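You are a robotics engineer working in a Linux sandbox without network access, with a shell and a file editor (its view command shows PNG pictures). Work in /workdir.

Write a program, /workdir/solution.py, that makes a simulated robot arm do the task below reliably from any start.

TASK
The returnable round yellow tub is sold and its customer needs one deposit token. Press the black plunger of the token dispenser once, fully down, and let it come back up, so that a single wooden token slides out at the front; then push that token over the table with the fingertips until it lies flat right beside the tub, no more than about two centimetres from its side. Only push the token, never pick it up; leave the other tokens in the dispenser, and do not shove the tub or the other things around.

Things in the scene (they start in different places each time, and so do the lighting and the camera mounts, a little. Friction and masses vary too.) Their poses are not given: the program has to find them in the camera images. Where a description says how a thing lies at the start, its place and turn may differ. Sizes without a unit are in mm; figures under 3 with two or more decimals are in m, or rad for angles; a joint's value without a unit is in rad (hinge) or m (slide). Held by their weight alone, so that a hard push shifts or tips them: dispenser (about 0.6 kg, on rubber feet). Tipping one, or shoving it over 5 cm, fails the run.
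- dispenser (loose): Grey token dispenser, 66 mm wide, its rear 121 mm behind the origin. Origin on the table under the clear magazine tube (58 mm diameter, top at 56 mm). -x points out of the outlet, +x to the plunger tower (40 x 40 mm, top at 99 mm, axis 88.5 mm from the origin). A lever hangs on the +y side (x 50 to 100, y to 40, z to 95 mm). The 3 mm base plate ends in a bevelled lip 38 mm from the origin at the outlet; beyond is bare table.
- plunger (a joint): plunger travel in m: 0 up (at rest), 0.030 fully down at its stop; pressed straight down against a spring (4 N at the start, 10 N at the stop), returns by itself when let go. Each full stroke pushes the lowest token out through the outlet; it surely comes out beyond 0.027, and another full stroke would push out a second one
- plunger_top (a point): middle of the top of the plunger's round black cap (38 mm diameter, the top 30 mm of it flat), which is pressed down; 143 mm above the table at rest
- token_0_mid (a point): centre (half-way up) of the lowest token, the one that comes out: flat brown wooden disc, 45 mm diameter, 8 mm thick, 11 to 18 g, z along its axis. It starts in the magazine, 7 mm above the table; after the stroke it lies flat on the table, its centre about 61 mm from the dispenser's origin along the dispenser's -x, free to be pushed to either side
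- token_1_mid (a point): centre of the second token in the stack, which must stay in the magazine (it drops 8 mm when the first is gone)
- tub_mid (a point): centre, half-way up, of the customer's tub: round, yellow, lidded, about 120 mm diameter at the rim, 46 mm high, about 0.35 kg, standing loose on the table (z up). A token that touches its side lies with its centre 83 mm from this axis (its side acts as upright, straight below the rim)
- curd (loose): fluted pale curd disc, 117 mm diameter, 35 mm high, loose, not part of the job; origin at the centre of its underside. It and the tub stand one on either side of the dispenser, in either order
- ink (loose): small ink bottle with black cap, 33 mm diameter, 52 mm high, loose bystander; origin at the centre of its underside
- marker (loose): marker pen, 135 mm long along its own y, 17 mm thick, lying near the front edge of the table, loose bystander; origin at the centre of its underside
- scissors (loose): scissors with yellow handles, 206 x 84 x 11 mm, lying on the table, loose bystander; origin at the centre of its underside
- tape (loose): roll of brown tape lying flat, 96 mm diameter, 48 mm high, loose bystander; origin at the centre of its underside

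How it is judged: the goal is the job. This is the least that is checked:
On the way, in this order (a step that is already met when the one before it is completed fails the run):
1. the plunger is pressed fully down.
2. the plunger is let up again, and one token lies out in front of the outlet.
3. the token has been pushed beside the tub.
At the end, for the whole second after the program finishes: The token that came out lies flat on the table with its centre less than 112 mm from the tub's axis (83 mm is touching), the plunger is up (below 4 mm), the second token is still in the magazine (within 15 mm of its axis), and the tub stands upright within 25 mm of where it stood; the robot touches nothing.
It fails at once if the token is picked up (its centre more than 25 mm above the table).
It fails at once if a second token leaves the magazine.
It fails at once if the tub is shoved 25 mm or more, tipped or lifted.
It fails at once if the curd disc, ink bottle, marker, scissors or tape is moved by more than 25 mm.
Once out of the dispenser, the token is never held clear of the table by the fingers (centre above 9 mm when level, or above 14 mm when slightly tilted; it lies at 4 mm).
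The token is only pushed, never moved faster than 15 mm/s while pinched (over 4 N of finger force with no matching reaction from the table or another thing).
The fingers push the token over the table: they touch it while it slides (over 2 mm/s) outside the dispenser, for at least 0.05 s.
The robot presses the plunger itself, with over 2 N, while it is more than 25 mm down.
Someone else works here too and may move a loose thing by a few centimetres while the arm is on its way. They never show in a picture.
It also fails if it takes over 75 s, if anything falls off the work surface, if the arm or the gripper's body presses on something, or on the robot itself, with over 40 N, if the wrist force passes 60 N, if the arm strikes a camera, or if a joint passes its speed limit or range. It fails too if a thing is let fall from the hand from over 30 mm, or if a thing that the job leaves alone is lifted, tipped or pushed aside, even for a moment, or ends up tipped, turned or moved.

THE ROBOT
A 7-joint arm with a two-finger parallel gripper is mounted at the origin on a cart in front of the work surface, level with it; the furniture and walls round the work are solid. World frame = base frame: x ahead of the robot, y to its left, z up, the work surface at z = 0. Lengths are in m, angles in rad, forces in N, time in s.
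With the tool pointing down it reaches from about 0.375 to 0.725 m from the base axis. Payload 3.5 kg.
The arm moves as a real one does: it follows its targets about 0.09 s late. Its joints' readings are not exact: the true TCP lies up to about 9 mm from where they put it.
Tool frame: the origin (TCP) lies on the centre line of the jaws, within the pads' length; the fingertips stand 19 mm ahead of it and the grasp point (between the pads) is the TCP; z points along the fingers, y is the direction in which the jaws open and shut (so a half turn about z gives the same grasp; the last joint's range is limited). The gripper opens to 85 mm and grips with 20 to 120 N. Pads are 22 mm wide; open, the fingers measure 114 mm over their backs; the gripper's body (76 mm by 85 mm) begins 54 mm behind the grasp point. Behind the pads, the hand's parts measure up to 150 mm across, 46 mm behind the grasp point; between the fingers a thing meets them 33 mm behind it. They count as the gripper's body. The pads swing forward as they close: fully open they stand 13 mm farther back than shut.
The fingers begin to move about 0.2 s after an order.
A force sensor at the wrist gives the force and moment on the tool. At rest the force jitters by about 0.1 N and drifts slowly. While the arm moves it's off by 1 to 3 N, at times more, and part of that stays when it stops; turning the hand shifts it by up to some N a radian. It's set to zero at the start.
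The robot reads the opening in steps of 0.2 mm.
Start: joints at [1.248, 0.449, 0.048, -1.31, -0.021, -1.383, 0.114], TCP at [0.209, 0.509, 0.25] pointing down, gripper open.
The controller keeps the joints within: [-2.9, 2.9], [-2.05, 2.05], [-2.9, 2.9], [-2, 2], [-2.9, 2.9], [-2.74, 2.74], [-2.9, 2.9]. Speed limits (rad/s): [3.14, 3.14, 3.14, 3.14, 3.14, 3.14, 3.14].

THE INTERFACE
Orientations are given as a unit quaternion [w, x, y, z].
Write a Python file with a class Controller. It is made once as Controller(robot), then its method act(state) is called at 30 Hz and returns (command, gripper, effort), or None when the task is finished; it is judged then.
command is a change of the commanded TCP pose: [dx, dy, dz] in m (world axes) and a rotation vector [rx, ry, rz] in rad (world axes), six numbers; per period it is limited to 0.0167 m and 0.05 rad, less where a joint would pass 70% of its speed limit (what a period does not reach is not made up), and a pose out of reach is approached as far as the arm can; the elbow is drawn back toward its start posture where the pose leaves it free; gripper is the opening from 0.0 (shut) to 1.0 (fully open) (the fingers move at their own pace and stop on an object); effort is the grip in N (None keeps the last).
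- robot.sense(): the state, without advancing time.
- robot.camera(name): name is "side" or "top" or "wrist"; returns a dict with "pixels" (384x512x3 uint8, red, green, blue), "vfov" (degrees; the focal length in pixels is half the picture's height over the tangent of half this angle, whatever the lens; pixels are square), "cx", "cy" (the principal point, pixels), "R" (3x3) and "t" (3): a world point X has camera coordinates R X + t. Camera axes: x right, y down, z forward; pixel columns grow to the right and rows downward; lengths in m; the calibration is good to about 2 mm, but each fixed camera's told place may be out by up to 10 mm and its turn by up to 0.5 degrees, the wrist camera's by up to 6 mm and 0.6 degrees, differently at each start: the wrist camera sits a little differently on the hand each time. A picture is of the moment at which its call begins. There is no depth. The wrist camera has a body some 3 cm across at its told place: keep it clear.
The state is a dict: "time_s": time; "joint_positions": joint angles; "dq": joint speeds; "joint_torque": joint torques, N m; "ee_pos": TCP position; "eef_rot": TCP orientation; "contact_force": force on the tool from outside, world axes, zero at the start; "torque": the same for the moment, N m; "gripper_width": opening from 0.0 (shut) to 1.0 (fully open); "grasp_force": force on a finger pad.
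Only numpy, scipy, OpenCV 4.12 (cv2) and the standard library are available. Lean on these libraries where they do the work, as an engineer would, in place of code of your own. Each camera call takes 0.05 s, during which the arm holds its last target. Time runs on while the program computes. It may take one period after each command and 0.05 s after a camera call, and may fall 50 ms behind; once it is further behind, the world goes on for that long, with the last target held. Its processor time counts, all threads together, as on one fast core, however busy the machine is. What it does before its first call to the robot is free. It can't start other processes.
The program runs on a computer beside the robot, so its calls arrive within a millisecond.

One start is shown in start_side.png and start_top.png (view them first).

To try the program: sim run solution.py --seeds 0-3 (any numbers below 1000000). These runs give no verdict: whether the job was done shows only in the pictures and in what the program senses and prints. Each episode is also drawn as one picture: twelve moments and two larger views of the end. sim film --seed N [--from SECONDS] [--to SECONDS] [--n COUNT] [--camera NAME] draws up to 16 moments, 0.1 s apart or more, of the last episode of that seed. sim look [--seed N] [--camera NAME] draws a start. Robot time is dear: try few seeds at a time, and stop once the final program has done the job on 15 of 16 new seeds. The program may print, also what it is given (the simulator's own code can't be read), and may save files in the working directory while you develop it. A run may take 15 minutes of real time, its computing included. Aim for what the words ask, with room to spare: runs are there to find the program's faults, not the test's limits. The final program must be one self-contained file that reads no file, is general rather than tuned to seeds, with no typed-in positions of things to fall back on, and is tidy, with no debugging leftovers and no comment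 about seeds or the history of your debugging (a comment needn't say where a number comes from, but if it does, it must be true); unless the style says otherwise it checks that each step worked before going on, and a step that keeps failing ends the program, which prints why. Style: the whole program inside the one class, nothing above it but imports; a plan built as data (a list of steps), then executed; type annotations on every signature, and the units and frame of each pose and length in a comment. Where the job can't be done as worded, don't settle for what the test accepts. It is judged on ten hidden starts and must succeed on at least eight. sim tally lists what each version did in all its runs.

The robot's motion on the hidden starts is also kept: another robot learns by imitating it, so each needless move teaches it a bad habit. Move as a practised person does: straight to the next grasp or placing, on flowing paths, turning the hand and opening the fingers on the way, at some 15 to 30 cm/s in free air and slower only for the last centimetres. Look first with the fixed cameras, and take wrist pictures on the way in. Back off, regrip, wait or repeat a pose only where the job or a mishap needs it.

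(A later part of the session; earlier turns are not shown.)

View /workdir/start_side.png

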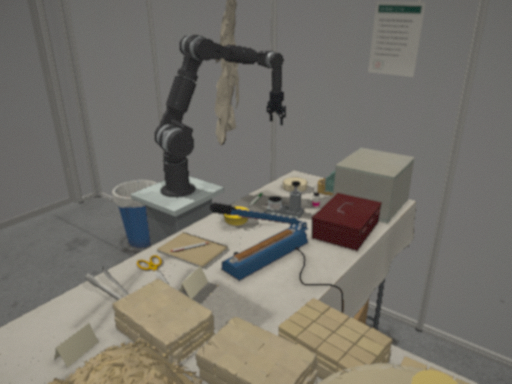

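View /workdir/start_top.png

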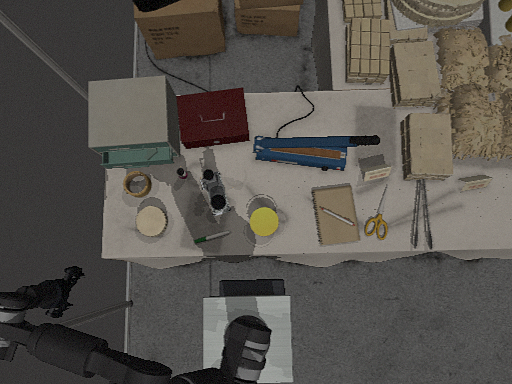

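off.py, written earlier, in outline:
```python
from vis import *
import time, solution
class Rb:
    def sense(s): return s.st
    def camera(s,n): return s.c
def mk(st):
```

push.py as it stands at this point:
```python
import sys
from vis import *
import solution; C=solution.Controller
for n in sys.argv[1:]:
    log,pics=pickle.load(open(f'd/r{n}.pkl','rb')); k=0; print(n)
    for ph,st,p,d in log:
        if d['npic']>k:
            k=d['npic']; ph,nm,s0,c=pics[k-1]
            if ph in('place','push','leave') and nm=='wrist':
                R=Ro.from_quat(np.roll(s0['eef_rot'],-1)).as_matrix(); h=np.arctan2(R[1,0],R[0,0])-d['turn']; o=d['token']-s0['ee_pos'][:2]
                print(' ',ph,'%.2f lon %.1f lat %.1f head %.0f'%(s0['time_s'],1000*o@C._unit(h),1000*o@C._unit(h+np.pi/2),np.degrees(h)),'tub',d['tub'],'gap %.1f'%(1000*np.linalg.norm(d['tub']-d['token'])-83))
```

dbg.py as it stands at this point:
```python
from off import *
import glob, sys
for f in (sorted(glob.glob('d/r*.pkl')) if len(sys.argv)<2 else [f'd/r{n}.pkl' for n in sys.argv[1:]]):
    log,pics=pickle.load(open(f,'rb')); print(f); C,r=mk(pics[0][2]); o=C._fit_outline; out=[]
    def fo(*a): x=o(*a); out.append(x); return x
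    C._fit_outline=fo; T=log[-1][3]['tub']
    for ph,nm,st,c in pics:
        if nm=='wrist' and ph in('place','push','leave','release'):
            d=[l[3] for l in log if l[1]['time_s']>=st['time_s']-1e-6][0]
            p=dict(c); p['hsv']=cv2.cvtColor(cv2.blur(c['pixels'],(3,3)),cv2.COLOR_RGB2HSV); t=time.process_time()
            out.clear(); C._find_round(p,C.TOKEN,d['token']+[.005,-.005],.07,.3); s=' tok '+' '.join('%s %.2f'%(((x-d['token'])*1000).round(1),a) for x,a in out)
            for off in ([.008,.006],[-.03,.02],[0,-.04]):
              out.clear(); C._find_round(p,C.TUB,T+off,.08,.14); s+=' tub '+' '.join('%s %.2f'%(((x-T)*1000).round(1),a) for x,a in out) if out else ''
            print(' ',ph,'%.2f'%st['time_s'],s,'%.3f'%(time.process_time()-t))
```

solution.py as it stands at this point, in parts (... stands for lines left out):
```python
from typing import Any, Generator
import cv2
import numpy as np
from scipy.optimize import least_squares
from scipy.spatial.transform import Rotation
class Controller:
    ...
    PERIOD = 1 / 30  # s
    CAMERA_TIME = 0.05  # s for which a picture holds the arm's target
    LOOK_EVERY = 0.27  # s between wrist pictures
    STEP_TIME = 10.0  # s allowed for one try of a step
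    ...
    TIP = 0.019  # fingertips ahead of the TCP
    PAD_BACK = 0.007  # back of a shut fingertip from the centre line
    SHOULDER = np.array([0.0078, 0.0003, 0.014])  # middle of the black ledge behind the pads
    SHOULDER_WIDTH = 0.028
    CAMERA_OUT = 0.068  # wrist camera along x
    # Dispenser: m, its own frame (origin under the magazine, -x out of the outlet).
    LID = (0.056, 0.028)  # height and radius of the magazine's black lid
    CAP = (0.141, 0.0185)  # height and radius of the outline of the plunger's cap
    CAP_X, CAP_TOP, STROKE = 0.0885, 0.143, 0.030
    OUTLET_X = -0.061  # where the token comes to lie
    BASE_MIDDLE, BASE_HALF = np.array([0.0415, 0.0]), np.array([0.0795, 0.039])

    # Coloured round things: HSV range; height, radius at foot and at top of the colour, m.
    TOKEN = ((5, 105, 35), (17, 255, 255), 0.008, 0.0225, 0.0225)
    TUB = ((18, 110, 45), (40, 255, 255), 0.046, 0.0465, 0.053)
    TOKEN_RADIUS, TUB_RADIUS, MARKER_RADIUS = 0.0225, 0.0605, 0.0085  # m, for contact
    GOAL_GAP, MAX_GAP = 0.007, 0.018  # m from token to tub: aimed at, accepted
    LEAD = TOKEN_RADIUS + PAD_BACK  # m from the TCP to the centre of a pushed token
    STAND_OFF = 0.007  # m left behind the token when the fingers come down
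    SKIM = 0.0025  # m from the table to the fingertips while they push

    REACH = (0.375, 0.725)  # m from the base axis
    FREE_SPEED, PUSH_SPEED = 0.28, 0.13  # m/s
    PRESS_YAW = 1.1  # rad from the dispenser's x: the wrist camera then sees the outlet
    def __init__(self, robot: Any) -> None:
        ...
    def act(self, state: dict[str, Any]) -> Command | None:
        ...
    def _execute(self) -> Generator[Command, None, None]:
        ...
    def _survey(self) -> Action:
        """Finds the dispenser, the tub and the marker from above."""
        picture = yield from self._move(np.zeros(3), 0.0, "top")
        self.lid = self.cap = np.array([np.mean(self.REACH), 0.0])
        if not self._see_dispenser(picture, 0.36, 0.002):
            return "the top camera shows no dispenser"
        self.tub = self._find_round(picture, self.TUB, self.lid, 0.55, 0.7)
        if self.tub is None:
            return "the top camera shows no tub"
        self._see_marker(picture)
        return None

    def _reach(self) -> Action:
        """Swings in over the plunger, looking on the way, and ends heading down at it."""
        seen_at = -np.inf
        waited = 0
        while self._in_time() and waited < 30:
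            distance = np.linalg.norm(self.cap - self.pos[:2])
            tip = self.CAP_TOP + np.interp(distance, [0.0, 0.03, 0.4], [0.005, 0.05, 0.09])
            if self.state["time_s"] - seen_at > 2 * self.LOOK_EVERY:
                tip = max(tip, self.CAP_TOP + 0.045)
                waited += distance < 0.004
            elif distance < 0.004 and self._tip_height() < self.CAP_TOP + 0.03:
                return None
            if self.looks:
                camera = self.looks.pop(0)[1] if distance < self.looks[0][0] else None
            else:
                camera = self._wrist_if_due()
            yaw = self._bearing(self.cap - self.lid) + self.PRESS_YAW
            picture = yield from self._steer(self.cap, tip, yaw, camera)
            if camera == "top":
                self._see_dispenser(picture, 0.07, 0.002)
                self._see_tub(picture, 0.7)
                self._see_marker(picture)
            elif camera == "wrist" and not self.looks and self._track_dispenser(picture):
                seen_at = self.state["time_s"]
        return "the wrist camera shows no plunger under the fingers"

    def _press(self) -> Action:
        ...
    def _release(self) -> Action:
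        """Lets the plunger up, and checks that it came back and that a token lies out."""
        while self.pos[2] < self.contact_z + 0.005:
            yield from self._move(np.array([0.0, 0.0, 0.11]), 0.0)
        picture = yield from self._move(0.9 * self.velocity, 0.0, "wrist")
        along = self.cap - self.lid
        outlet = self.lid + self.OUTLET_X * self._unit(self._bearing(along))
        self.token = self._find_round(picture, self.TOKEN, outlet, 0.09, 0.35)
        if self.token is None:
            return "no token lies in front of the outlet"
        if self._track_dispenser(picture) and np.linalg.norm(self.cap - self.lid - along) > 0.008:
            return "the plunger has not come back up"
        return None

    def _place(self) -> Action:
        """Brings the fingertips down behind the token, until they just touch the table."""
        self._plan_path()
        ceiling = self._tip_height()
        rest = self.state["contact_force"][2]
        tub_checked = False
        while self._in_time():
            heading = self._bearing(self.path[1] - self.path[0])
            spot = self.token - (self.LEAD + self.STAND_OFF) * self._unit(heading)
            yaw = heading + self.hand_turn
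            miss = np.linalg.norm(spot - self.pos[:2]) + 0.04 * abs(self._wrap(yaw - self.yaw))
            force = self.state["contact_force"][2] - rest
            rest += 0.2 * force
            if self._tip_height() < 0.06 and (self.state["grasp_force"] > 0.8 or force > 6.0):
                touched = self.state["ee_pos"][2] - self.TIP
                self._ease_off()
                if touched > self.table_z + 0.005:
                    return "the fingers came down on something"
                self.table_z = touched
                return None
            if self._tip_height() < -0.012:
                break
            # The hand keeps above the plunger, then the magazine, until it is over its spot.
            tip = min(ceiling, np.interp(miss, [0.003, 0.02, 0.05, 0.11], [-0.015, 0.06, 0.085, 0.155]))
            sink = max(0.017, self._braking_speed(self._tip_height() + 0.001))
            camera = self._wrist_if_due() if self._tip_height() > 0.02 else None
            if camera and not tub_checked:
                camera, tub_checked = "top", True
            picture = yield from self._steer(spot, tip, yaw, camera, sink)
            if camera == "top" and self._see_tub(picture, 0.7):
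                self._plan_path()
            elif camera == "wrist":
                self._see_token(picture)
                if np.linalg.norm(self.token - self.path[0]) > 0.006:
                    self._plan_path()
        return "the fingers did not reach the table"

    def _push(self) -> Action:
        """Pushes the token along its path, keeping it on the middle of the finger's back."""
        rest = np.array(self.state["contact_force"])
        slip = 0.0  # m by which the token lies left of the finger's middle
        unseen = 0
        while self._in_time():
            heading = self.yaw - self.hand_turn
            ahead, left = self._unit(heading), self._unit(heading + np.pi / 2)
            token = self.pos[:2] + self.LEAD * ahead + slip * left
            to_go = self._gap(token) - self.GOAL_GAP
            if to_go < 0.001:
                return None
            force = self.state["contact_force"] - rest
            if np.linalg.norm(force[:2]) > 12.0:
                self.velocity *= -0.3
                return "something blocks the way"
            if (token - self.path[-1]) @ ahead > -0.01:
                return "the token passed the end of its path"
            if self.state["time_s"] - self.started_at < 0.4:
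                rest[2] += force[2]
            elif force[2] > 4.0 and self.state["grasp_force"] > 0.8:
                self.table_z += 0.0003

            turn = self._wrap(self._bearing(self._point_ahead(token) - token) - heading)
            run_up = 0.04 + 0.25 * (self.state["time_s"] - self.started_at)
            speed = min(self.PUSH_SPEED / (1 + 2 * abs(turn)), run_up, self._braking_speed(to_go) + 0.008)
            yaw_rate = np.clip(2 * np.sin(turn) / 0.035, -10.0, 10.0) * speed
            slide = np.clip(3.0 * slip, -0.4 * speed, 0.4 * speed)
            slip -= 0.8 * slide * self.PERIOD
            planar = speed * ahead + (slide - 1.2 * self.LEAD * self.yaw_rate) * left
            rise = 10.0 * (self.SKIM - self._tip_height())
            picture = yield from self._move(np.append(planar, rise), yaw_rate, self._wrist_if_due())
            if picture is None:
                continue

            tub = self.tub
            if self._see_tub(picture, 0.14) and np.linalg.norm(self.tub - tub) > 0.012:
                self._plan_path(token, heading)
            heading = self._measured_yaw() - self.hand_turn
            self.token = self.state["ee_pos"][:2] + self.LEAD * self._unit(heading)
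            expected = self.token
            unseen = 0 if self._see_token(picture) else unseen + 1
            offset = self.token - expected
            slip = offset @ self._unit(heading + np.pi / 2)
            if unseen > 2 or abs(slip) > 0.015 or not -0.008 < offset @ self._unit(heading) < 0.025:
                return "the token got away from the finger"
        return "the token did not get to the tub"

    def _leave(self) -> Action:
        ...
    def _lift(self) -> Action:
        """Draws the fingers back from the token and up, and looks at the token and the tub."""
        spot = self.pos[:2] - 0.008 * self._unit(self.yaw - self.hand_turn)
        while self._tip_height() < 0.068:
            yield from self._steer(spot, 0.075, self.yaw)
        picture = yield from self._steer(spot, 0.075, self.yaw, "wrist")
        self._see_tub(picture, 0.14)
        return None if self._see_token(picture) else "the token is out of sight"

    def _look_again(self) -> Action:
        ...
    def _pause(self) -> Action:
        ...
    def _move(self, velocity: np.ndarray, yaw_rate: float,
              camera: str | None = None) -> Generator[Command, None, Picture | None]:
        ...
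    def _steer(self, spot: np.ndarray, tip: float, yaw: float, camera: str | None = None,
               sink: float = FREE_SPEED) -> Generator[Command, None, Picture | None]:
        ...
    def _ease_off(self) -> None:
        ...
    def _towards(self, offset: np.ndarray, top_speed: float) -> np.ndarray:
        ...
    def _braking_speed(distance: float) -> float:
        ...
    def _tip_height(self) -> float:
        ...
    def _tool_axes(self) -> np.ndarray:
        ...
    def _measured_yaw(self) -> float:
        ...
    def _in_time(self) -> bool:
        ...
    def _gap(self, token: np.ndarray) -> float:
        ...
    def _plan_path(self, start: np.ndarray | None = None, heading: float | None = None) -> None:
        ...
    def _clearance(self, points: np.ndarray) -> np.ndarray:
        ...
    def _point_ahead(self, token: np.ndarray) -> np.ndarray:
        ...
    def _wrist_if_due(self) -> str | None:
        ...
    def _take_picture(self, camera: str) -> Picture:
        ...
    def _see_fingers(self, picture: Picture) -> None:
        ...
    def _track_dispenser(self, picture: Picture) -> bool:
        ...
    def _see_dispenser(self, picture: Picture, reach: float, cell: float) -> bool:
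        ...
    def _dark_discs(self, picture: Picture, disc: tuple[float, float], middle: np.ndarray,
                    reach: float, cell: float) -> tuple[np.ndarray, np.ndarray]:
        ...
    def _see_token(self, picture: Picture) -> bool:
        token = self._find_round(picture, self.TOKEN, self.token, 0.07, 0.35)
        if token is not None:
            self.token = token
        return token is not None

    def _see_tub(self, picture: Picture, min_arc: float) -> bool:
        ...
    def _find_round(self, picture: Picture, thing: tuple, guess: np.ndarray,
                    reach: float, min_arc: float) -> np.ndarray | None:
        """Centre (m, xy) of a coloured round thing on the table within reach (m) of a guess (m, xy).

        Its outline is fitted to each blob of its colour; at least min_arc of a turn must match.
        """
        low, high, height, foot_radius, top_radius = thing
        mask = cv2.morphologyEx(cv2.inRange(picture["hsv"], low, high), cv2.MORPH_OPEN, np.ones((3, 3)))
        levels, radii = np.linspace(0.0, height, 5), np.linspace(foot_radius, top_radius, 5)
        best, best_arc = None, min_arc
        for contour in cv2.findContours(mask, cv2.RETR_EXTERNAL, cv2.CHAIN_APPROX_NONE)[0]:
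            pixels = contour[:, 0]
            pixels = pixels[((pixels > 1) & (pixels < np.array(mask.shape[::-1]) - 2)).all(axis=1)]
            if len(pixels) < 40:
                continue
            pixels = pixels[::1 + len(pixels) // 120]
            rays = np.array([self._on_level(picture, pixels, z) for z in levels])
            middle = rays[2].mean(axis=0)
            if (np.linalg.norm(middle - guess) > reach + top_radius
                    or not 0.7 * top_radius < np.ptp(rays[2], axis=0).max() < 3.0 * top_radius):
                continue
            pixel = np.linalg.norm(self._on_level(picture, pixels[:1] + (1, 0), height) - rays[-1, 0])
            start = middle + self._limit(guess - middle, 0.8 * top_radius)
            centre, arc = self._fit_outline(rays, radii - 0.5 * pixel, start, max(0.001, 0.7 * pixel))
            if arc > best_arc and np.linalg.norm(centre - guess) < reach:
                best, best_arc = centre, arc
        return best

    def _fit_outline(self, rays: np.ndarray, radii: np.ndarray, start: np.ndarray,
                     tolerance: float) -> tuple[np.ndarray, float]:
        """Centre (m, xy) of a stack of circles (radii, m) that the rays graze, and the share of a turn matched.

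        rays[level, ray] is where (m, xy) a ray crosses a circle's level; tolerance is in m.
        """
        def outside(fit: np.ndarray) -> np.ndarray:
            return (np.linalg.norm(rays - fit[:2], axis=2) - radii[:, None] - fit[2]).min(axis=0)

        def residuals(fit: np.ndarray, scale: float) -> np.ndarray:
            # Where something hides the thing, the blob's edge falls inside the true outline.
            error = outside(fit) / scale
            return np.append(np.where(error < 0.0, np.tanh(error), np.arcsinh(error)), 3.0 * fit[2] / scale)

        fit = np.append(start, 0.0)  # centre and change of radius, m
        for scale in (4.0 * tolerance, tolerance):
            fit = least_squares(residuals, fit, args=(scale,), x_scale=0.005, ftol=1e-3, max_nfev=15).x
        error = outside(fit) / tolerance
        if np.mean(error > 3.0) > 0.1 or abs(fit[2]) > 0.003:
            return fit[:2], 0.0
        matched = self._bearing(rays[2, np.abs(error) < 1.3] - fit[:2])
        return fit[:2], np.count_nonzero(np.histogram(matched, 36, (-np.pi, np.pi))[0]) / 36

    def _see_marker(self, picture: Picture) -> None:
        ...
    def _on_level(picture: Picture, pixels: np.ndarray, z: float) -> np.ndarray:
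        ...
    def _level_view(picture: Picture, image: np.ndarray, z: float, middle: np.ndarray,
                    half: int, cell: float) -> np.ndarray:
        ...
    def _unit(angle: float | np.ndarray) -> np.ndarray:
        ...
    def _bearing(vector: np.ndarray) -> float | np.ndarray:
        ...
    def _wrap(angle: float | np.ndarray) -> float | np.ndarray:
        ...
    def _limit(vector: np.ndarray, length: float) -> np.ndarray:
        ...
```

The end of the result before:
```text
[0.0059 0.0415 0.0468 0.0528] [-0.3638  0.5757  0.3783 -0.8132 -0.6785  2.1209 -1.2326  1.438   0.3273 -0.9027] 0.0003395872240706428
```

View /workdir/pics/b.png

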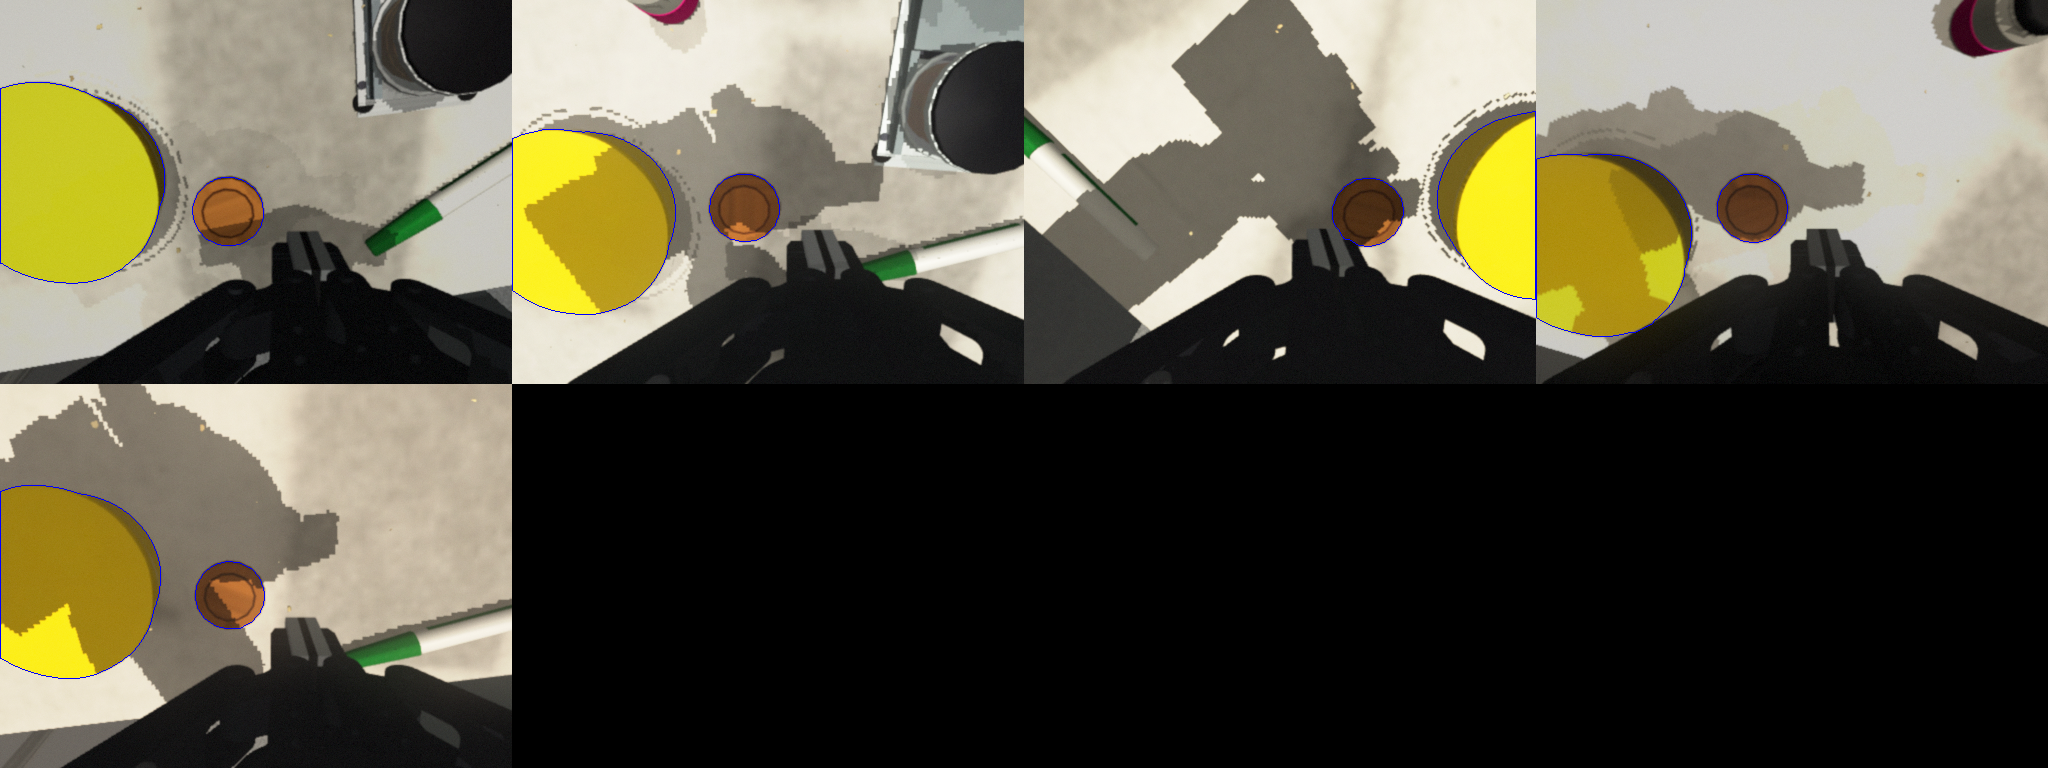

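```bash
cd /workdir; python3 -c "
from off import *
C=solution.Controller; ims=[]
for n in ('497933','511339'):
  log,pics=pickle.load(open(f'd/r{n}.pkl','rb'))
  for ph,nm,st,c in [p for p in pics if p[0]=='push'][:3]:
    hsv=cv2.cvtColor(cv2.blur(c['pixels'],(3,3)),cv2.COLOR_RGB2HSV); im=c['pixels'][...,::-1].copy()
    m=cv2.morphologyEx(cv2.inRange(hsv,*C.TOKEN[:2]),cv2.MORPH_OPEN,np.ones((3,3))); cv2.drawContours(im,cv2.findContours(m,0,1)[0],-1,(255,0,0))
    ims.append(cv2.resize(im[150:330,270:470],None,fx=3,fy=3))
cv2.imwrite('pics/b.png',np.vstack([np.hstack(ims[:3]),np.hstack(ims[3:])]))
"; python3 push.py 497933
```

View /workdir/pics/b.png

```text
497933
  place 4.65 lon -53.2 lat -62.6 head -36 tub [ 0.5495 -0.1486] gap 236.0
  place 4.90 lon 3.1 lat -46.9 head -52 tub [ 0.5495 -0.1486] gap 234.9
  place 5.15 lon 27.7 lat -25.0 head -67 tub [ 0.5495 -0.1486] gap 235.3
  place 5.40 lon 36.2 lat -9.1 head -83 tub [ 0.5495 -0.1486] gap 234.9
  place 5.65 lon 38.0 lat -0.6 head -93 tub [ 0.5495 -0.1486] gap 234.3
  push 6.57 lon 35.7 lat -1.8 head -96 tub [ 0.5495 -0.1486] gap 235.0
  push 6.82 lon 29.5 lat -0.0 head -95 tub [ 0.5495 -0.1486] gap 232.2
  push 7.07 lon 28.8 lat -0.7 head -92 tub [ 0.5495 -0.1486] gap 208.8
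  push 7.32 lon 28.6 lat -0.8 head -86 tub [ 0.5495 -0.1486] gap 184.8
  push 7.57 lon 28.6 lat -0.9 head -78 tub [ 0.5495 -0.1486] gap 161.0
  push 7.82 lon 28.6 lat -1.1 head -72 tub [ 0.5495 -0.1486] gap 134.9
  push 8.07 lon 28.6 lat -1.1 head -67 tub [ 0.5495 -0.1486] gap 108.1
  push 8.32 lon 28.6 lat -2.4 head -63 tub [ 0.5495 -0.1486] gap 79.7
  push 8.57 lon 28.7 lat -2.4 head -58 tub [ 0.5495 -0.1486] gap 52.2
  push 8.82 lon 28.7 lat -3.1 head -51 tub [ 0.5495 -0.1486] gap 25.6
  push 9.07 lon 28.7 lat -0.8 head -43 tub [ 0.5495 -0.1486] gap 10.6
  leave 9.75 lon 36.1 lat -2.9 head -41 tub [ 0.5489 -0.1505] gap 9.1
```

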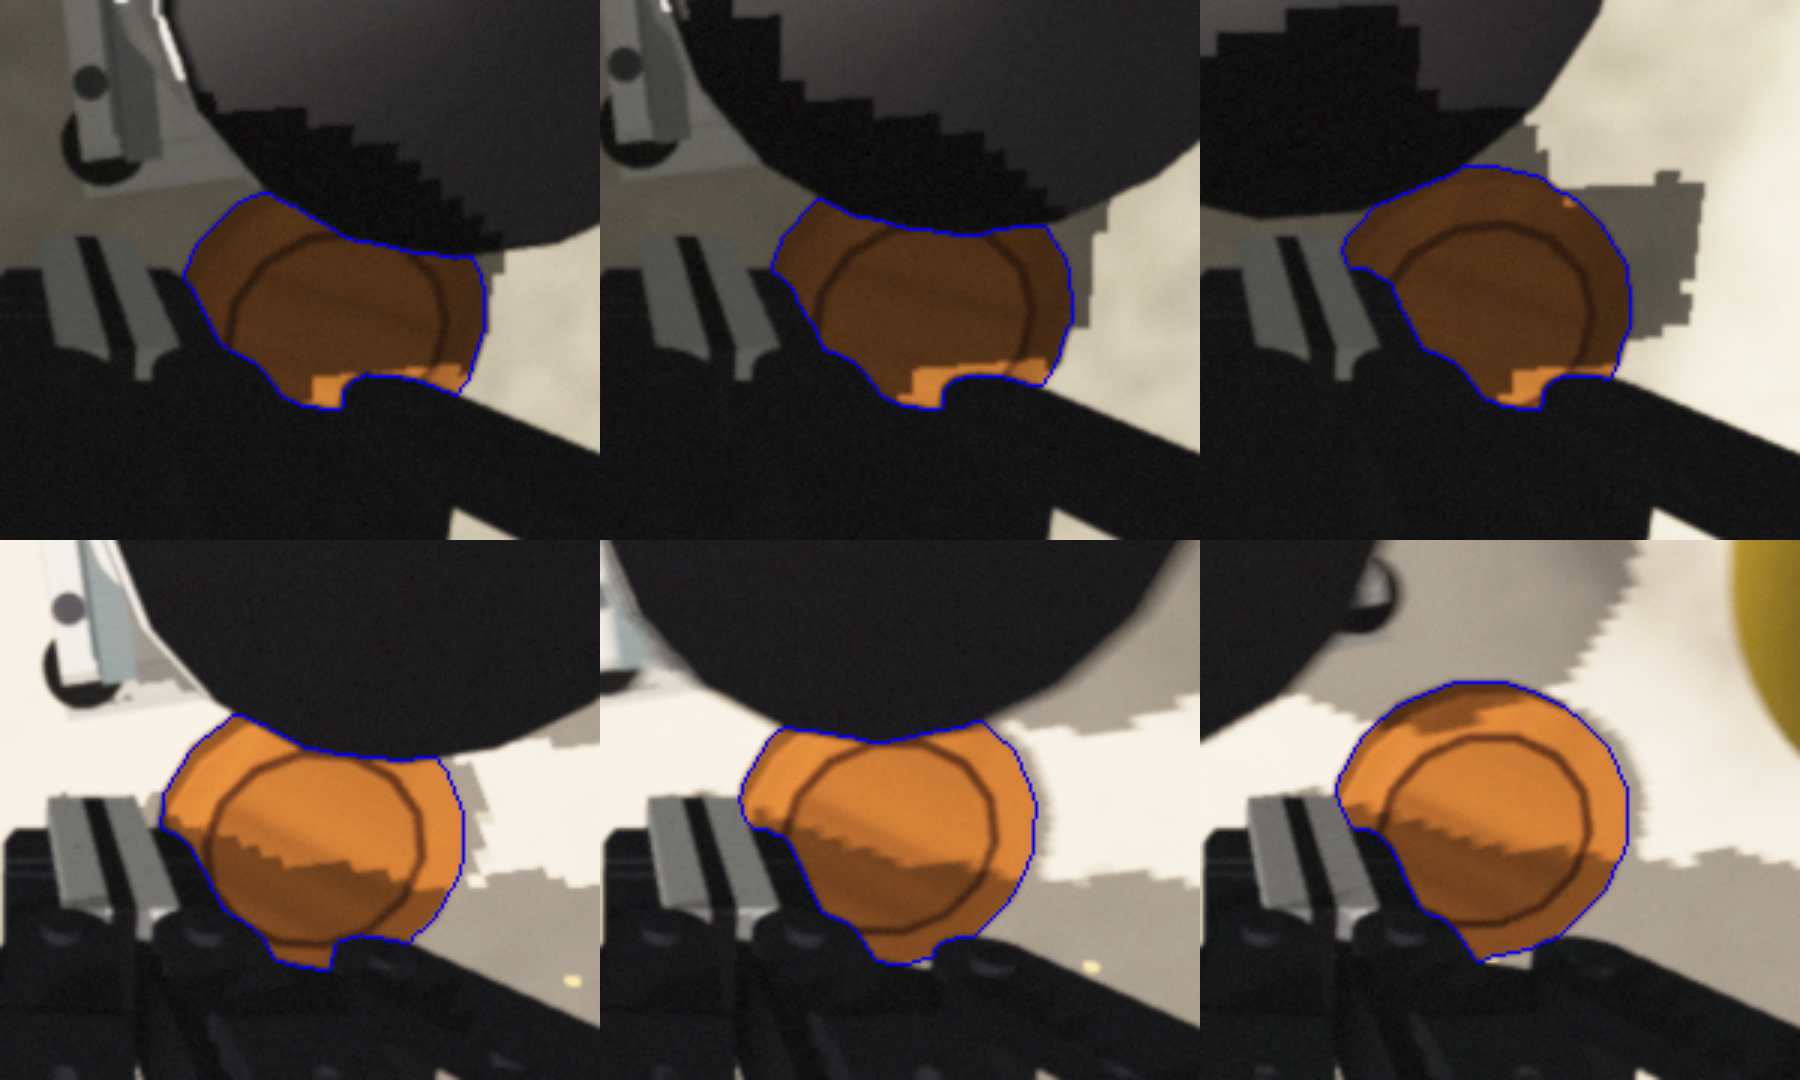

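```bash
cd /workdir; python3 - <<'E'
s=open('solution.py').read()
def rep(a,b):
    global s
    assert s.count(a)==1,a
    s=s.replace(a,b)
rep('''HSV range; height, radius at foot and at top of the colour, m.''','''HSV range; heights and radii (m) of the colour's foot and top.''')
rep("0.008, 0.0225, 0.0225)","(0.0, 0.008), (0.0225, 0.0225))")
rep("0.046, 0.0465, 0.053)","(0.005, 0.042), (0.047, 0.053))")
rep("GOAL_GAP, MAX_GAP = 0.007, 0.018","GOAL_GAP, MAX_GAP = 0.008, 0.018")
rep('''        low, high, height, foot_radius, top_radius = thing
''','''        low, high = thing[:2]
        levels, radii = np.linspace(*thing[2], 5), np.linspace(*thing[3], 5)
''')
rep('''        levels, radii = np.linspace(0.0, height, 5), np.linspace(foot_radius, top_radius, 5)
''','''        # An edge next to something black (the hand, the lid) is not the thing's own.
        around = cv2.erode(np.maximum(picture["hsv"][..., 2], mask), np.ones((7, 7)))
        own_edge = around > 0.2 * np.percentile(picture["value"][::8, ::8], 90)
        own_edge[:2] = own_edge[-2:] = own_edge[:, :2] = own_edge[:, -2:] = False
''')
rep('''            pixels = pixels[((pixels > 1) & (pixels < np.array(mask.shape[::-1]) - 2)).all(axis=1)]
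''','''            pixels = pixels[own_edge[pixels[:, 1], pixels[:, 0]]]
''')
rep("reach + top_radius","reach + radii[-1]")
rep("0.7 * top_radius < np.ptp(rays[2], axis=0).max() < 3.0 * top_radius","0.7 < np.ptp(rays[2], axis=0).max() / radii[-1] < 3.0")
rep("(1, 0), height)","(1, 0), levels[-1])")
rep("0.8 * top_radius","0.9 * radii[-1]")
rep('''        fit = np.append(start, 0.0)  # centre and change of radius, m
        for scale in (4.0 * tolerance, tolerance):
            fit = least_squares(residuals, fit, args=(scale,), x_scale=0.005, ftol=1e-3, max_nfev=15).x
''','''        def solve(fit: np.ndarray, scale: float) -> Any:
            return least_squares(residuals, fit, args=(scale,), x_scale=0.005, ftol=1e-3, max_nfev=15)

        first = np.append(start, 0.0)  # centre and change of radius, m
        rough = solve(first, 4.0 * tolerance).x
        fit = min(solve(first, tolerance), solve(rough, tolerance), key=lambda result: result.cost).x
''')
rep("self.TOKEN, outlet, 0.09, 0.35)","self.TOKEN, outlet, 0.09, 0.27)")
rep("self.TOKEN, self.token, 0.07, 0.35)","self.TOKEN, self.token, 0.07, 0.27)")
s=s.replace("_see_tub(picture, 0.14)","_see_tub(picture, 0.16)").replace("_see_tub(picture, 0.7)","_see_tub(picture, 0.6)").replace("0.55, 0.7)","0.55, 0.6)")
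rep('''            if camera == "top" and self._see_tub(picture, 0.6):
                self._plan_path()
            elif camera == "wrist":
                self._see_token(picture)
                if np.linalg.norm(self.token - self.path[0]) > 0.006:
                    self._plan_path()
''','''            if camera:
                tub = self.tub
                self._see_tub(picture, 0.6 if camera == "top" else 0.25)
                if camera == "wrist":
                    self._see_token(picture)
                if max(np.linalg.norm(self.token - self.path[0]), np.linalg.norm(self.tub - tub)) > 0.008:
                    self._plan_path()
''')
open('solution.py','w').write(s)
E
python3 dbg.py | cut -c1-120;  python3 off.py | head -16 | cut -c1-70
```

```text
d/r491414.pkl
0 None [0.47  0.046] [0.554 0.02 ] [0.426  0.3827] [0.3489 0.1465 0.36
1 None [0.464 0.19 ] [0.548 0.212] [0.3955 0.4176] [0.3306 0.1472 0.33
2 None [0.526 0.158] [0.612 0.136] [0.4802 0.3446] [0.3865 0.1927 0.38
3 None [0.468 0.132] [0.556 0.14 ] [ 0.5478 -0.1548] [ 0.3488  0.093  
4 None [0.524 0.042] [0.608 0.02 ] [ 0.4365 -0.1684] [0.3505 0.1415 0.
5 None [0.5   0.038] [0.586 0.026] [ 0.4133 -0.1549] [0.3658 0.1532 0.
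6 None [0.466 0.074] [0.554 0.07 ] [0.4281 0.2762] [ 0.352   0.1081  0
7 None [0.514 0.134] [0.6  0.12] [0.4164 0.2709] [ 0.333   0.1172  0.3
8 None [0.52  0.116] [0.606 0.13 ] [0.3823 0.3423] [ 0.3519  0.0839  0
9 None [0.49  0.126] [0.576 0.14 ] [ 0.4532 -0.1053] [0.3609 0.1433 0.
10 None [0.498 0.12 ] [0.584 0.1  ] [ 0.4476 -0.1228] [0.3687 0.1534 0
11 None [ 0.464 -0.022] [ 0.55  -0.046] [ 0.3871 -0.1348] [0.3537 0.17
12 None [0.516 0.126] [0.6   0.108] [ 0.4631 -0.1331] [ 0.3482  0.09  
13 None [0.512 0.12 ] [0.598 0.106] [0.4636 0.3322] [0.4077 0.1738 0.4
14 None [ 0.49  -0.026] [ 0.574 -0.006] [0.4081 0.3685] [0.3299 0.2046
15 None [0.562 0.07 ] [0.648 0.046] [0.4086 0.4198] [0.3687 0.1463 0.3
Traceback (most recent call last):
  File "/workdir/dbg.py", line 11, in <module>
    out.clear(); C._find_round(p,C.TOKEN,d['token']+[.005,-.005],.07,.3); s=' tok '+' '.join('%s %.2f'%(((x-d['token'])*1000).round(1),a) for x,a in out)
                 ~~~~~~~~~~~~~^^^^^^^^^^^^^^^^^^^^^^^^^^^^^^^^^^^^^^^^^^
  File "/workdir/solution.py", line 546, in _find_round
    own_edge = around > 0.2 * np.percentile(picture["value"][::8, ::8], 90)
                                            ~~~~~~~^^^^^^^^^
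KeyError: 'value'
```

```bash
cd /workdir; sed -i "s/p=dict(c); /p=dict(c); p['value']=c['pixels'].max(-1); /" dbg.py; python3 dbg.py | cut -c1-120
```

```text
d/r491414.pkl
  release 4.38  tok [-0.9 -0.1] 0.69 tub [-3.7  0.4] 0.28 tub [-3.7  0.4] 0.28 tub [-3.7  0.4] 0.28 0.038
  place 4.88  tok [-0.5 -0.1] 0.83 tub [-2.8  0.2] 0.39 tub [-2.8  0.2] 0.39 tub [-2.9  0.2] 0.39 0.036
  place 5.13  tok [-0.2 -0. ] 0.94 tub [-2.2  0.4] 0.33 tub [-2.2  0.4] 0.33 tub [-2.2  0.4] 0.33 0.030
  place 5.38  tok [-0.2 -0. ] 0.92 tub [-1.3 -0.1] 0.25 tub [-1.3 -0.1] 0.25 tub [-13.  -42.9] 0.03 0.027
  place 5.63  tok [-0.4  0. ] 0.86 0.011
  push 6.68  tok [0.1 0. ] 0.44 0.010
  push 6.93  tok [0.2 0. ] 0.42 0.010
  push 7.18  tok [0.1 0.1] 0.58 0.010
  push 7.43  tok [0.1 0. ] 0.58 tub [-0.7  1.5] 0.22 tub [-0.7  1.5] 0.22 tub [-20.3 -50. ] 0.03 0.029
  push 7.68  tok [0.1 0.1] 0.58 tub [-0.5  1.4] 0.42 tub [-0.5  1.4] 0.42 tub [-0.5  1.4] 0.42 0.034
  push 7.93  tok [0.1 0.1] 0.58 tub [-0.2  0.9] 0.50 tub [-0.2  0.9] 0.50 tub [-0.2  0.9] 0.50 0.029
  leave 8.68  tok [ 0. -0.] 1.00 tub [-0.3  0.6] 0.72 tub [-0.3  0.6] 0.72 tub [-0.3  0.6] 0.72 0.033
d/r496380.pkl
  release 4.43  tok [-1.   0.1] 0.67 tub [ 0.6 -0.3] 0.28 tub [ 0.6 -0.3] 0.28 tub [ 12.3 -37.8] 0.03 0.045
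  place 5.00  tok [1.2 0.3] 0.83 tub [ 0.9 -1.5] 0.50 tub [ 0.9 -1.5] 0.50 tub [ 0.9 -1.5] 0.50 0.037
  place 5.28  tok [-0.3 -0.2] 0.86 tub [ 0.6 -2.8] 0.33 tub [ 0.6 -2.8] 0.33 tub [ -4.8 -39.6] 0.06 0.036
  place 5.57  tok [-0.4  0. ] 0.83 0.013
  push 6.52  tok [-0.2  0.1] 0.44 0.014
  push 6.80  tok [ 0.  -0.1] 0.33 0.009
  push 7.08  tok [0.3 0.1] 0.58 0.013
  push 7.37  tok [0.4 0.1] 0.61 tub [-0.1 -0.7] 0.33 tub [-0.1 -0.7] 0.33 tub [-0.1 -0.7] 0.33 0.036
  push 7.65  tok [0.4 0.1] 0.61 tub [-0.3  0. ] 0.36 tub [-0.3  0. ] 0.36 tub [ -2.9 -29.9] 0.06 0.031
  leave 8.43  tok [-0.3  0.1] 1.00 tub [ 0.6 -1.3] 0.75 tub [ 0.6 -1.3] 0.75 tub [ 0.6 -1.3] 0.75 0.030
d/r497933.pkl
  release 4.15  tok [-0.7 -0.1] 0.67 0.015
  place 4.65  tok [-0.6 -0.2] 0.89 0.012
  place 4.90  tok [0.2 0.4] 0.64 0.011
  place 5.15  tok [0.6 0.3] 0.69 0.011
  place 5.40  tok [0.6 0.2] 0.78 0.011
  place 5.65  tok [0.3 0.4] 0.64 0.010
  push 6.57  tok [ 1.  -0.3] 0.31 0.010
  push 6.82  tok [ 0.4 -4.7] 0.28 0.010
  push 7.07  tok [ 0.8 -0.1] 0.42 0.011
  push 7.32  tok [ 0.5 -0.1] 0.53 0.012
  push 7.57  tok [ 0.6 -0.1] 0.53 0.011
  push 7.82  tok [0.5 0. ] 0.53 0.013
  push 8.07  tok [0.6 0. ] 0.50 0.011
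  push 8.32  tok [0.5 0.1] 0.53 0.012
  push 8.57  tok [0.4 0.1] 0.50 0.011
  push 8.82  tok [0.5 0.1] 0.50 0.012
  push 9.07  tok [0.5 0.3] 0.53 tub [-0.2  2. ] 0.22 tub [-0.2  2. ] 0.22 tub [-0.2  2. ] 0.22 0.032
  leave 9.75  tok [0.1 0.1] 0.92 tub [-0.5  1.6] 0.50 tub [-0.5  1.6] 0.50 tub [-0.5  1.6] 0.50 0.031
d/r503412.pkl
  release 4.75  tok [ 2.5 -0.2] 0.64 0.013
  place 5.32  tok [-0.8 -0. ] 0.89 0.013
  place 5.60  tok [ 0.7 -0.3] 0.86 0.011
  place 5.88  tok [ 1.1 -0.5] 0.89 0.011
  push 6.80  tok [0. 0.] 0.44 0.011
  push 7.08  tok [0.2 0. ] 0.42 0.010
  push 7.37  tok [0.1 0.1] 0.58 0.010
  push 7.65  tok [0.2 0.1] 0.58 0.010
  push 7.93  tok [0.1 0.1] 0.58 0.010
  push 8.22  tok [0.2 0.1] 0.58 0.011
  push 8.50  tok [0.2 0.2] 0.58 0.011
  push 8.78  tok [0.2 0.2] 0.58 tub [-2.5  3.2] 0.17 tub [-2.5  3.2] 0.17 tub [-2.5  3.2] 0.17 0.026
  push 9.07  tok [0.2 0.2] 0.61 tub [-1.5  2.5] 0.28 tub [-1.5  2.5] 0.28 tub [-1.5  2.5] 0.28 0.029
  push 9.35  tok [0.2 0.1] 0.58 tub [-1.2  1.9] 0.25 tub [-1.2  1.9] 0.25 tub [-1.2  1.9] 0.25 0.027
  leave 10.03  tok [ 0.1 -0. ] 1.00 tub [-1.7  1. ] 0.72 tub [-1.7  1.1] 0.72 tub [-1.7  1.1] 0.72 0.030
d/r511339.pkl
  release 4.75  tok [-0.9  0.1] 0.67 0.014
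  place 5.32  tok [-1.3  1. ] 0.86 tub [ 0.3 -1.1] 0.17 tub [ 0.3 -1.1] 0.17 tub [ 0.3 -1.1] 0.17 0.026
  place 5.60  tok [-3.1  2. ] 0.64 tub [ 0.1 -0. ] 0.39 tub [ 0.1 -0. ] 0.39 tub [ 0. -0.] 0.39 0.030
  place 5.88  tok [1.1 0.8] 0.75 tub [0.5 1.8] 0.44 tub [0.5 1.8] 0.44 tub [0.5 1.8] 0.44 0.029
  place 6.17  tok [ 2.2 -0.5] 0.75 tub [3.3 3.3] 0.14 tub [3.3 3.3] 0.14 tub [3.3 3.3] 0.14 0.029
  push 6.85  tok [ 1.2 -0.9] 0.39 0.010
  push 7.13  tok [ 0.8 -2.8] 0.47 0.010
  push 7.42  tok [ 0.9 -2.5] 0.69 tub [1.5 1.9] 0.28 tub [1.5 1.9] 0.28 tub [1.5 1.9] 0.28 0.028
  push 7.70  tok [-2.9 -0.2] 0.58 tub [1.7 1.9] 0.39 tub [1.7 1.9] 0.39 tub [1.7 1.9] 0.39 0.033
  push 8.38  tok [ 1.4 -0. ] 1.00 tub [1.2 1.3] 0.64 tub [1.2 1.3] 0.64 tub [1.2 1.3] 0.64 0.028
  leave 8.47  tok [ 1.4 -0. ] 1.00 tub [1.3 1.3] 0.67 tub [1.3 1.3] 0.67 tub [1.3 1.3] 0.67 0.028
d/r518400.pkl
  release 5.02  tok [-1.2 -0.4] 0.69 0.013
  place 5.58  tok [1.6 0.8] 0.86 0.011
  place 5.87  tok [-1.3  0. ] 0.94 0.010
  place 6.15  tok [1.7 0.2] 0.83 0.012
  push 7.07  tok [-0.6  0.1] 0.50 0.011
  push 7.35  tok [1.3 0.2] 0.50 0.013
  push 7.63  tok [-0.7 -0.3] 0.58 0.012
  push 7.92  tok [0.7 0.3] 0.58 0.013
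  push 8.20  tok [-0.5 -0.1] 0.58 0.012
  push 8.48  tok [0.6 0.3] 0.61 0.011
  push 8.77  tok [0.6 0.2] 0.61 0.012
  push 9.05  tok [0.6 0.1] 0.58 0.012
  push 9.33  tok [0.6 0.1] 0.61 0.011
  push 9.62  tok [0.6 0.1] 0.61 tub [-0.1 -1.4] 0.19 tub [-0.1 -1.4] 0.19 tub [  0. -40.] 0.00 0.028
  push 9.90  tok [0.6 0.1] 0.61 tub [-0.1 -0.9] 0.42 tub [-0.1 -0.9] 0.42 tub [-0.1 -0.9] 0.42 0.035
  leave 10.82  tok [ 0.7 -0.3] 1.00 tub [ 0.4 -1.2] 0.75 tub [ 0.4 -1.2] 0.75 tub [ 0.4 -1.2] 0.75 0.029
```

```bash
cd /workdir; mkdir -p d/old; mv d/r* d/old/; cat solution.py dev_tail.py > dev.py; sim run dev.py --seeds 20-27 2>&1 | grep -vE 'drawn|printed' | tee d/last.txt; sim tally | tail -5
cat > ends.py <<'E'
from off import *
import re,sys
ids=re.findall(r'ID (\d+)',open('d/last.txt').read()); ims=[]
for n in ids:
    log,pics=pickle.load(open(f'd/r{n}.pkl','rb')); T=[c for ph,nm,st,c in pics if nm=='top']; W=[c for ph,nm,st,c in pics if nm=='wrist']
    a,b=[ortho(c,0.02,0.3,0.7,-0.25,0.5,0.0015)[:266,:500] for c in (T[0],T[-1])]
    w=cv2.resize(W[-1]['pixels'][...,::-1],(355,266)); m=a.copy(); m[...,1]=b[...,1]; cv2.putText(m,n,(5,20),0,.6,(0,0,255),2); ims.append(np.hstack([m,w]))
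    L=[l[3] for l in log if l[3]['tub'] is not None]; print(n,'tub d',((L[-1]['tub']-L[0]['tub'])*1000).round(),'lid d',((L[-1]['lid']-L[0]['lid'])*1000).round())
ims+=[ims[0]*0]*(len(ims)%2)
cv2.imwrite('pics/b.png',np.vstack([np.hstack(ims[i:i+2]) for i in range(0,len(ims),2)]))
E
python3 ends.py
```

View /workdir/pics/b.png

```text
seed 20: ran (11.85 s)
  peaks (forces smoothed over 0.04 s; joint_speed as a share of its limit): {'wrist_N': 16.95, 'joint_speed': 0.35}
    Done: the token lies 9 mm from the tub's side.
    ID 501188 | survey 0.0 | reach 2.9 | press 4.3 z5.0 | release 4.7 | place 6.8 z2.9 | push 9.8 z2.9 | leave 10.4
    shifts [2.1 2.5 0. ] [2.5 4.5]
seed 21: ran (9.83 s)
  peaks (forces smoothed over 0.04 s; joint_speed as a share of its limit): {'wrist_N': 16.61, 'joint_speed': 0.41}
    Done: the token lies 9 mm from the tub's side.
    ID 529854 | survey 0.0 | reach 2.7 | press 4.1 z5.1 | release 4.5 | place 6.5 z3.0 | push 7.8 z3.0 | leave 8.4
    shifts [1.9 0.3 0. ] [ -7.  -14.5]
seed 22: ran (10.4 s)
  peaks (forces smoothed over 0.04 s; joint_speed as a share of its limit): {'wrist_N': 20.61, 'joint_speed': 0.42}
    Done: the token lies 6 mm from the tub's side.
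    ID 519362 | survey 0.0 | reach 2.8 | press 4.2 z5.5 | release 4.6 | place 6.7 z3.5 | push 8.3 z3.5 | leave 9.0
    shifts [1.9 2.9 0. ] [ 4. -1.]
seed 23: ran (10.82 s)
  peaks (forces smoothed over 0.04 s; joint_speed as a share of its limit): {'wrist_N': 18.33, 'joint_speed': 0.39}
    Done: the token lies 9 mm from the tub's side.
    ID 495484 | survey 0.0 | reach 2.8 | press 4.3 z5.3 | release 4.7 | place 6.7 z3.3 | push 8.7 z3.3 | leave 9.4
    shifts [2.8 5.1 0. ] [0.5 1.5]
seed 24: ran (10.33 s)
  peaks (forces smoothed over 0.04 s; joint_speed as a share of its limit): {'wrist_N': 17.85, 'joint_speed': 0.46}
    Done: the token lies 8 mm from the tub's side.
    ID 483790 | survey 0.0 | reach 2.7 | press 4.0 z5.1 | release 4.4 | place 6.5 z3.0 | push 8.2 z3.0 | leave 8.9
    shifts [-3.1 -3.7  0. ] [ 12.5 -16.5]
seed 25: ran (9.78 s)
  peaks (forces smoothed over 0.04 s; joint_speed as a share of its limit): {'wrist_N': 17.65, 'joint_speed': 0.45}
    Done: the token lies 8 mm from the tub's side.
    ID 486286 | survey 0.0 | reach 2.9 | press 4.3 z5.2 | release 4.7 | place 6.8 z3.0 | push 7.7 z3.0 | leave 8.4
    shifts [-2.3  4.2  0. ] [11.  -2.5]
seed 26: ran (11.62 s)
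  peaks (forces smoothed over 0.04 s; joint_speed as a share of its limit): {'wrist_N': 17.8, 'joint_speed': 0.34}
    Done: the token lies 8 mm from the tub's side.
    ID 498780 | survey 0.0 | reach 2.9 | press 4.2 z5.5 | release 4.7 | place 6.7 z3.6 | push 9.5 z3.6 | leave 10.2
    shifts [0.4 6.4 0. ] [14. -9.]
seed 27: ran (10.52 s)
  peaks (forces smoothed over 0.04 s; joint_speed as a share of its limit): {'wrist_N': 17.26, 'joint_speed': 0.45}
    Done: the token lies 9 mm from the tub's side.
    ID 494899 | survey 0.0 | reach 2.6 | press 4.0 z5.4 | release 4.4 | place 6.5 z3.6 | push 8.4 z3.6 | leave 9.1
    shifts [4.8 0.3 0. ] [ 0.5 -1.5]
8 run
version 4, exp.py: 3 runs, on seeds 3-5; peak wrist force 42 N, highest fall 1 mm, largest shift of a thing to be left alone 8 mm
version 5, dev.py: 3 runs, on seeds 3,6,14; peak wrist force 20 N, highest fall 1 mm, largest shift of a thing to be left alone 8 mm
version 6, dev.py: 4 runs, on seeds 11,13-15; peak wrist force 18 N, highest fall 1 mm, largest shift of a thing to be left alone 8 mm
version 7, dev.py: 8 runs, on seeds 20-27; peak wrist force 21 N, highest fall 1 mm, largest shift of a thing to be left alone 108 mm
The program as it stands hasn't run.
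501188 tub d [11.  5.] lid d [3. 7.]
529854 tub d [ -2. -16.] lid d [ -5. -13.]
519362 tub d [ 8. -0.] lid d [5. 1.]
495484 tub d [5. 3.] lid d [2. 4.]
483790 tub d [ 12. -16.] lid d [ 14. -15.]
486286 tub d [14. -0.] lid d [12. -1.]
498780 tub d [ 17. -10.] lid d [13. -6.]
494899 tub d [-3.  0.] lid d [2. 1.]
```

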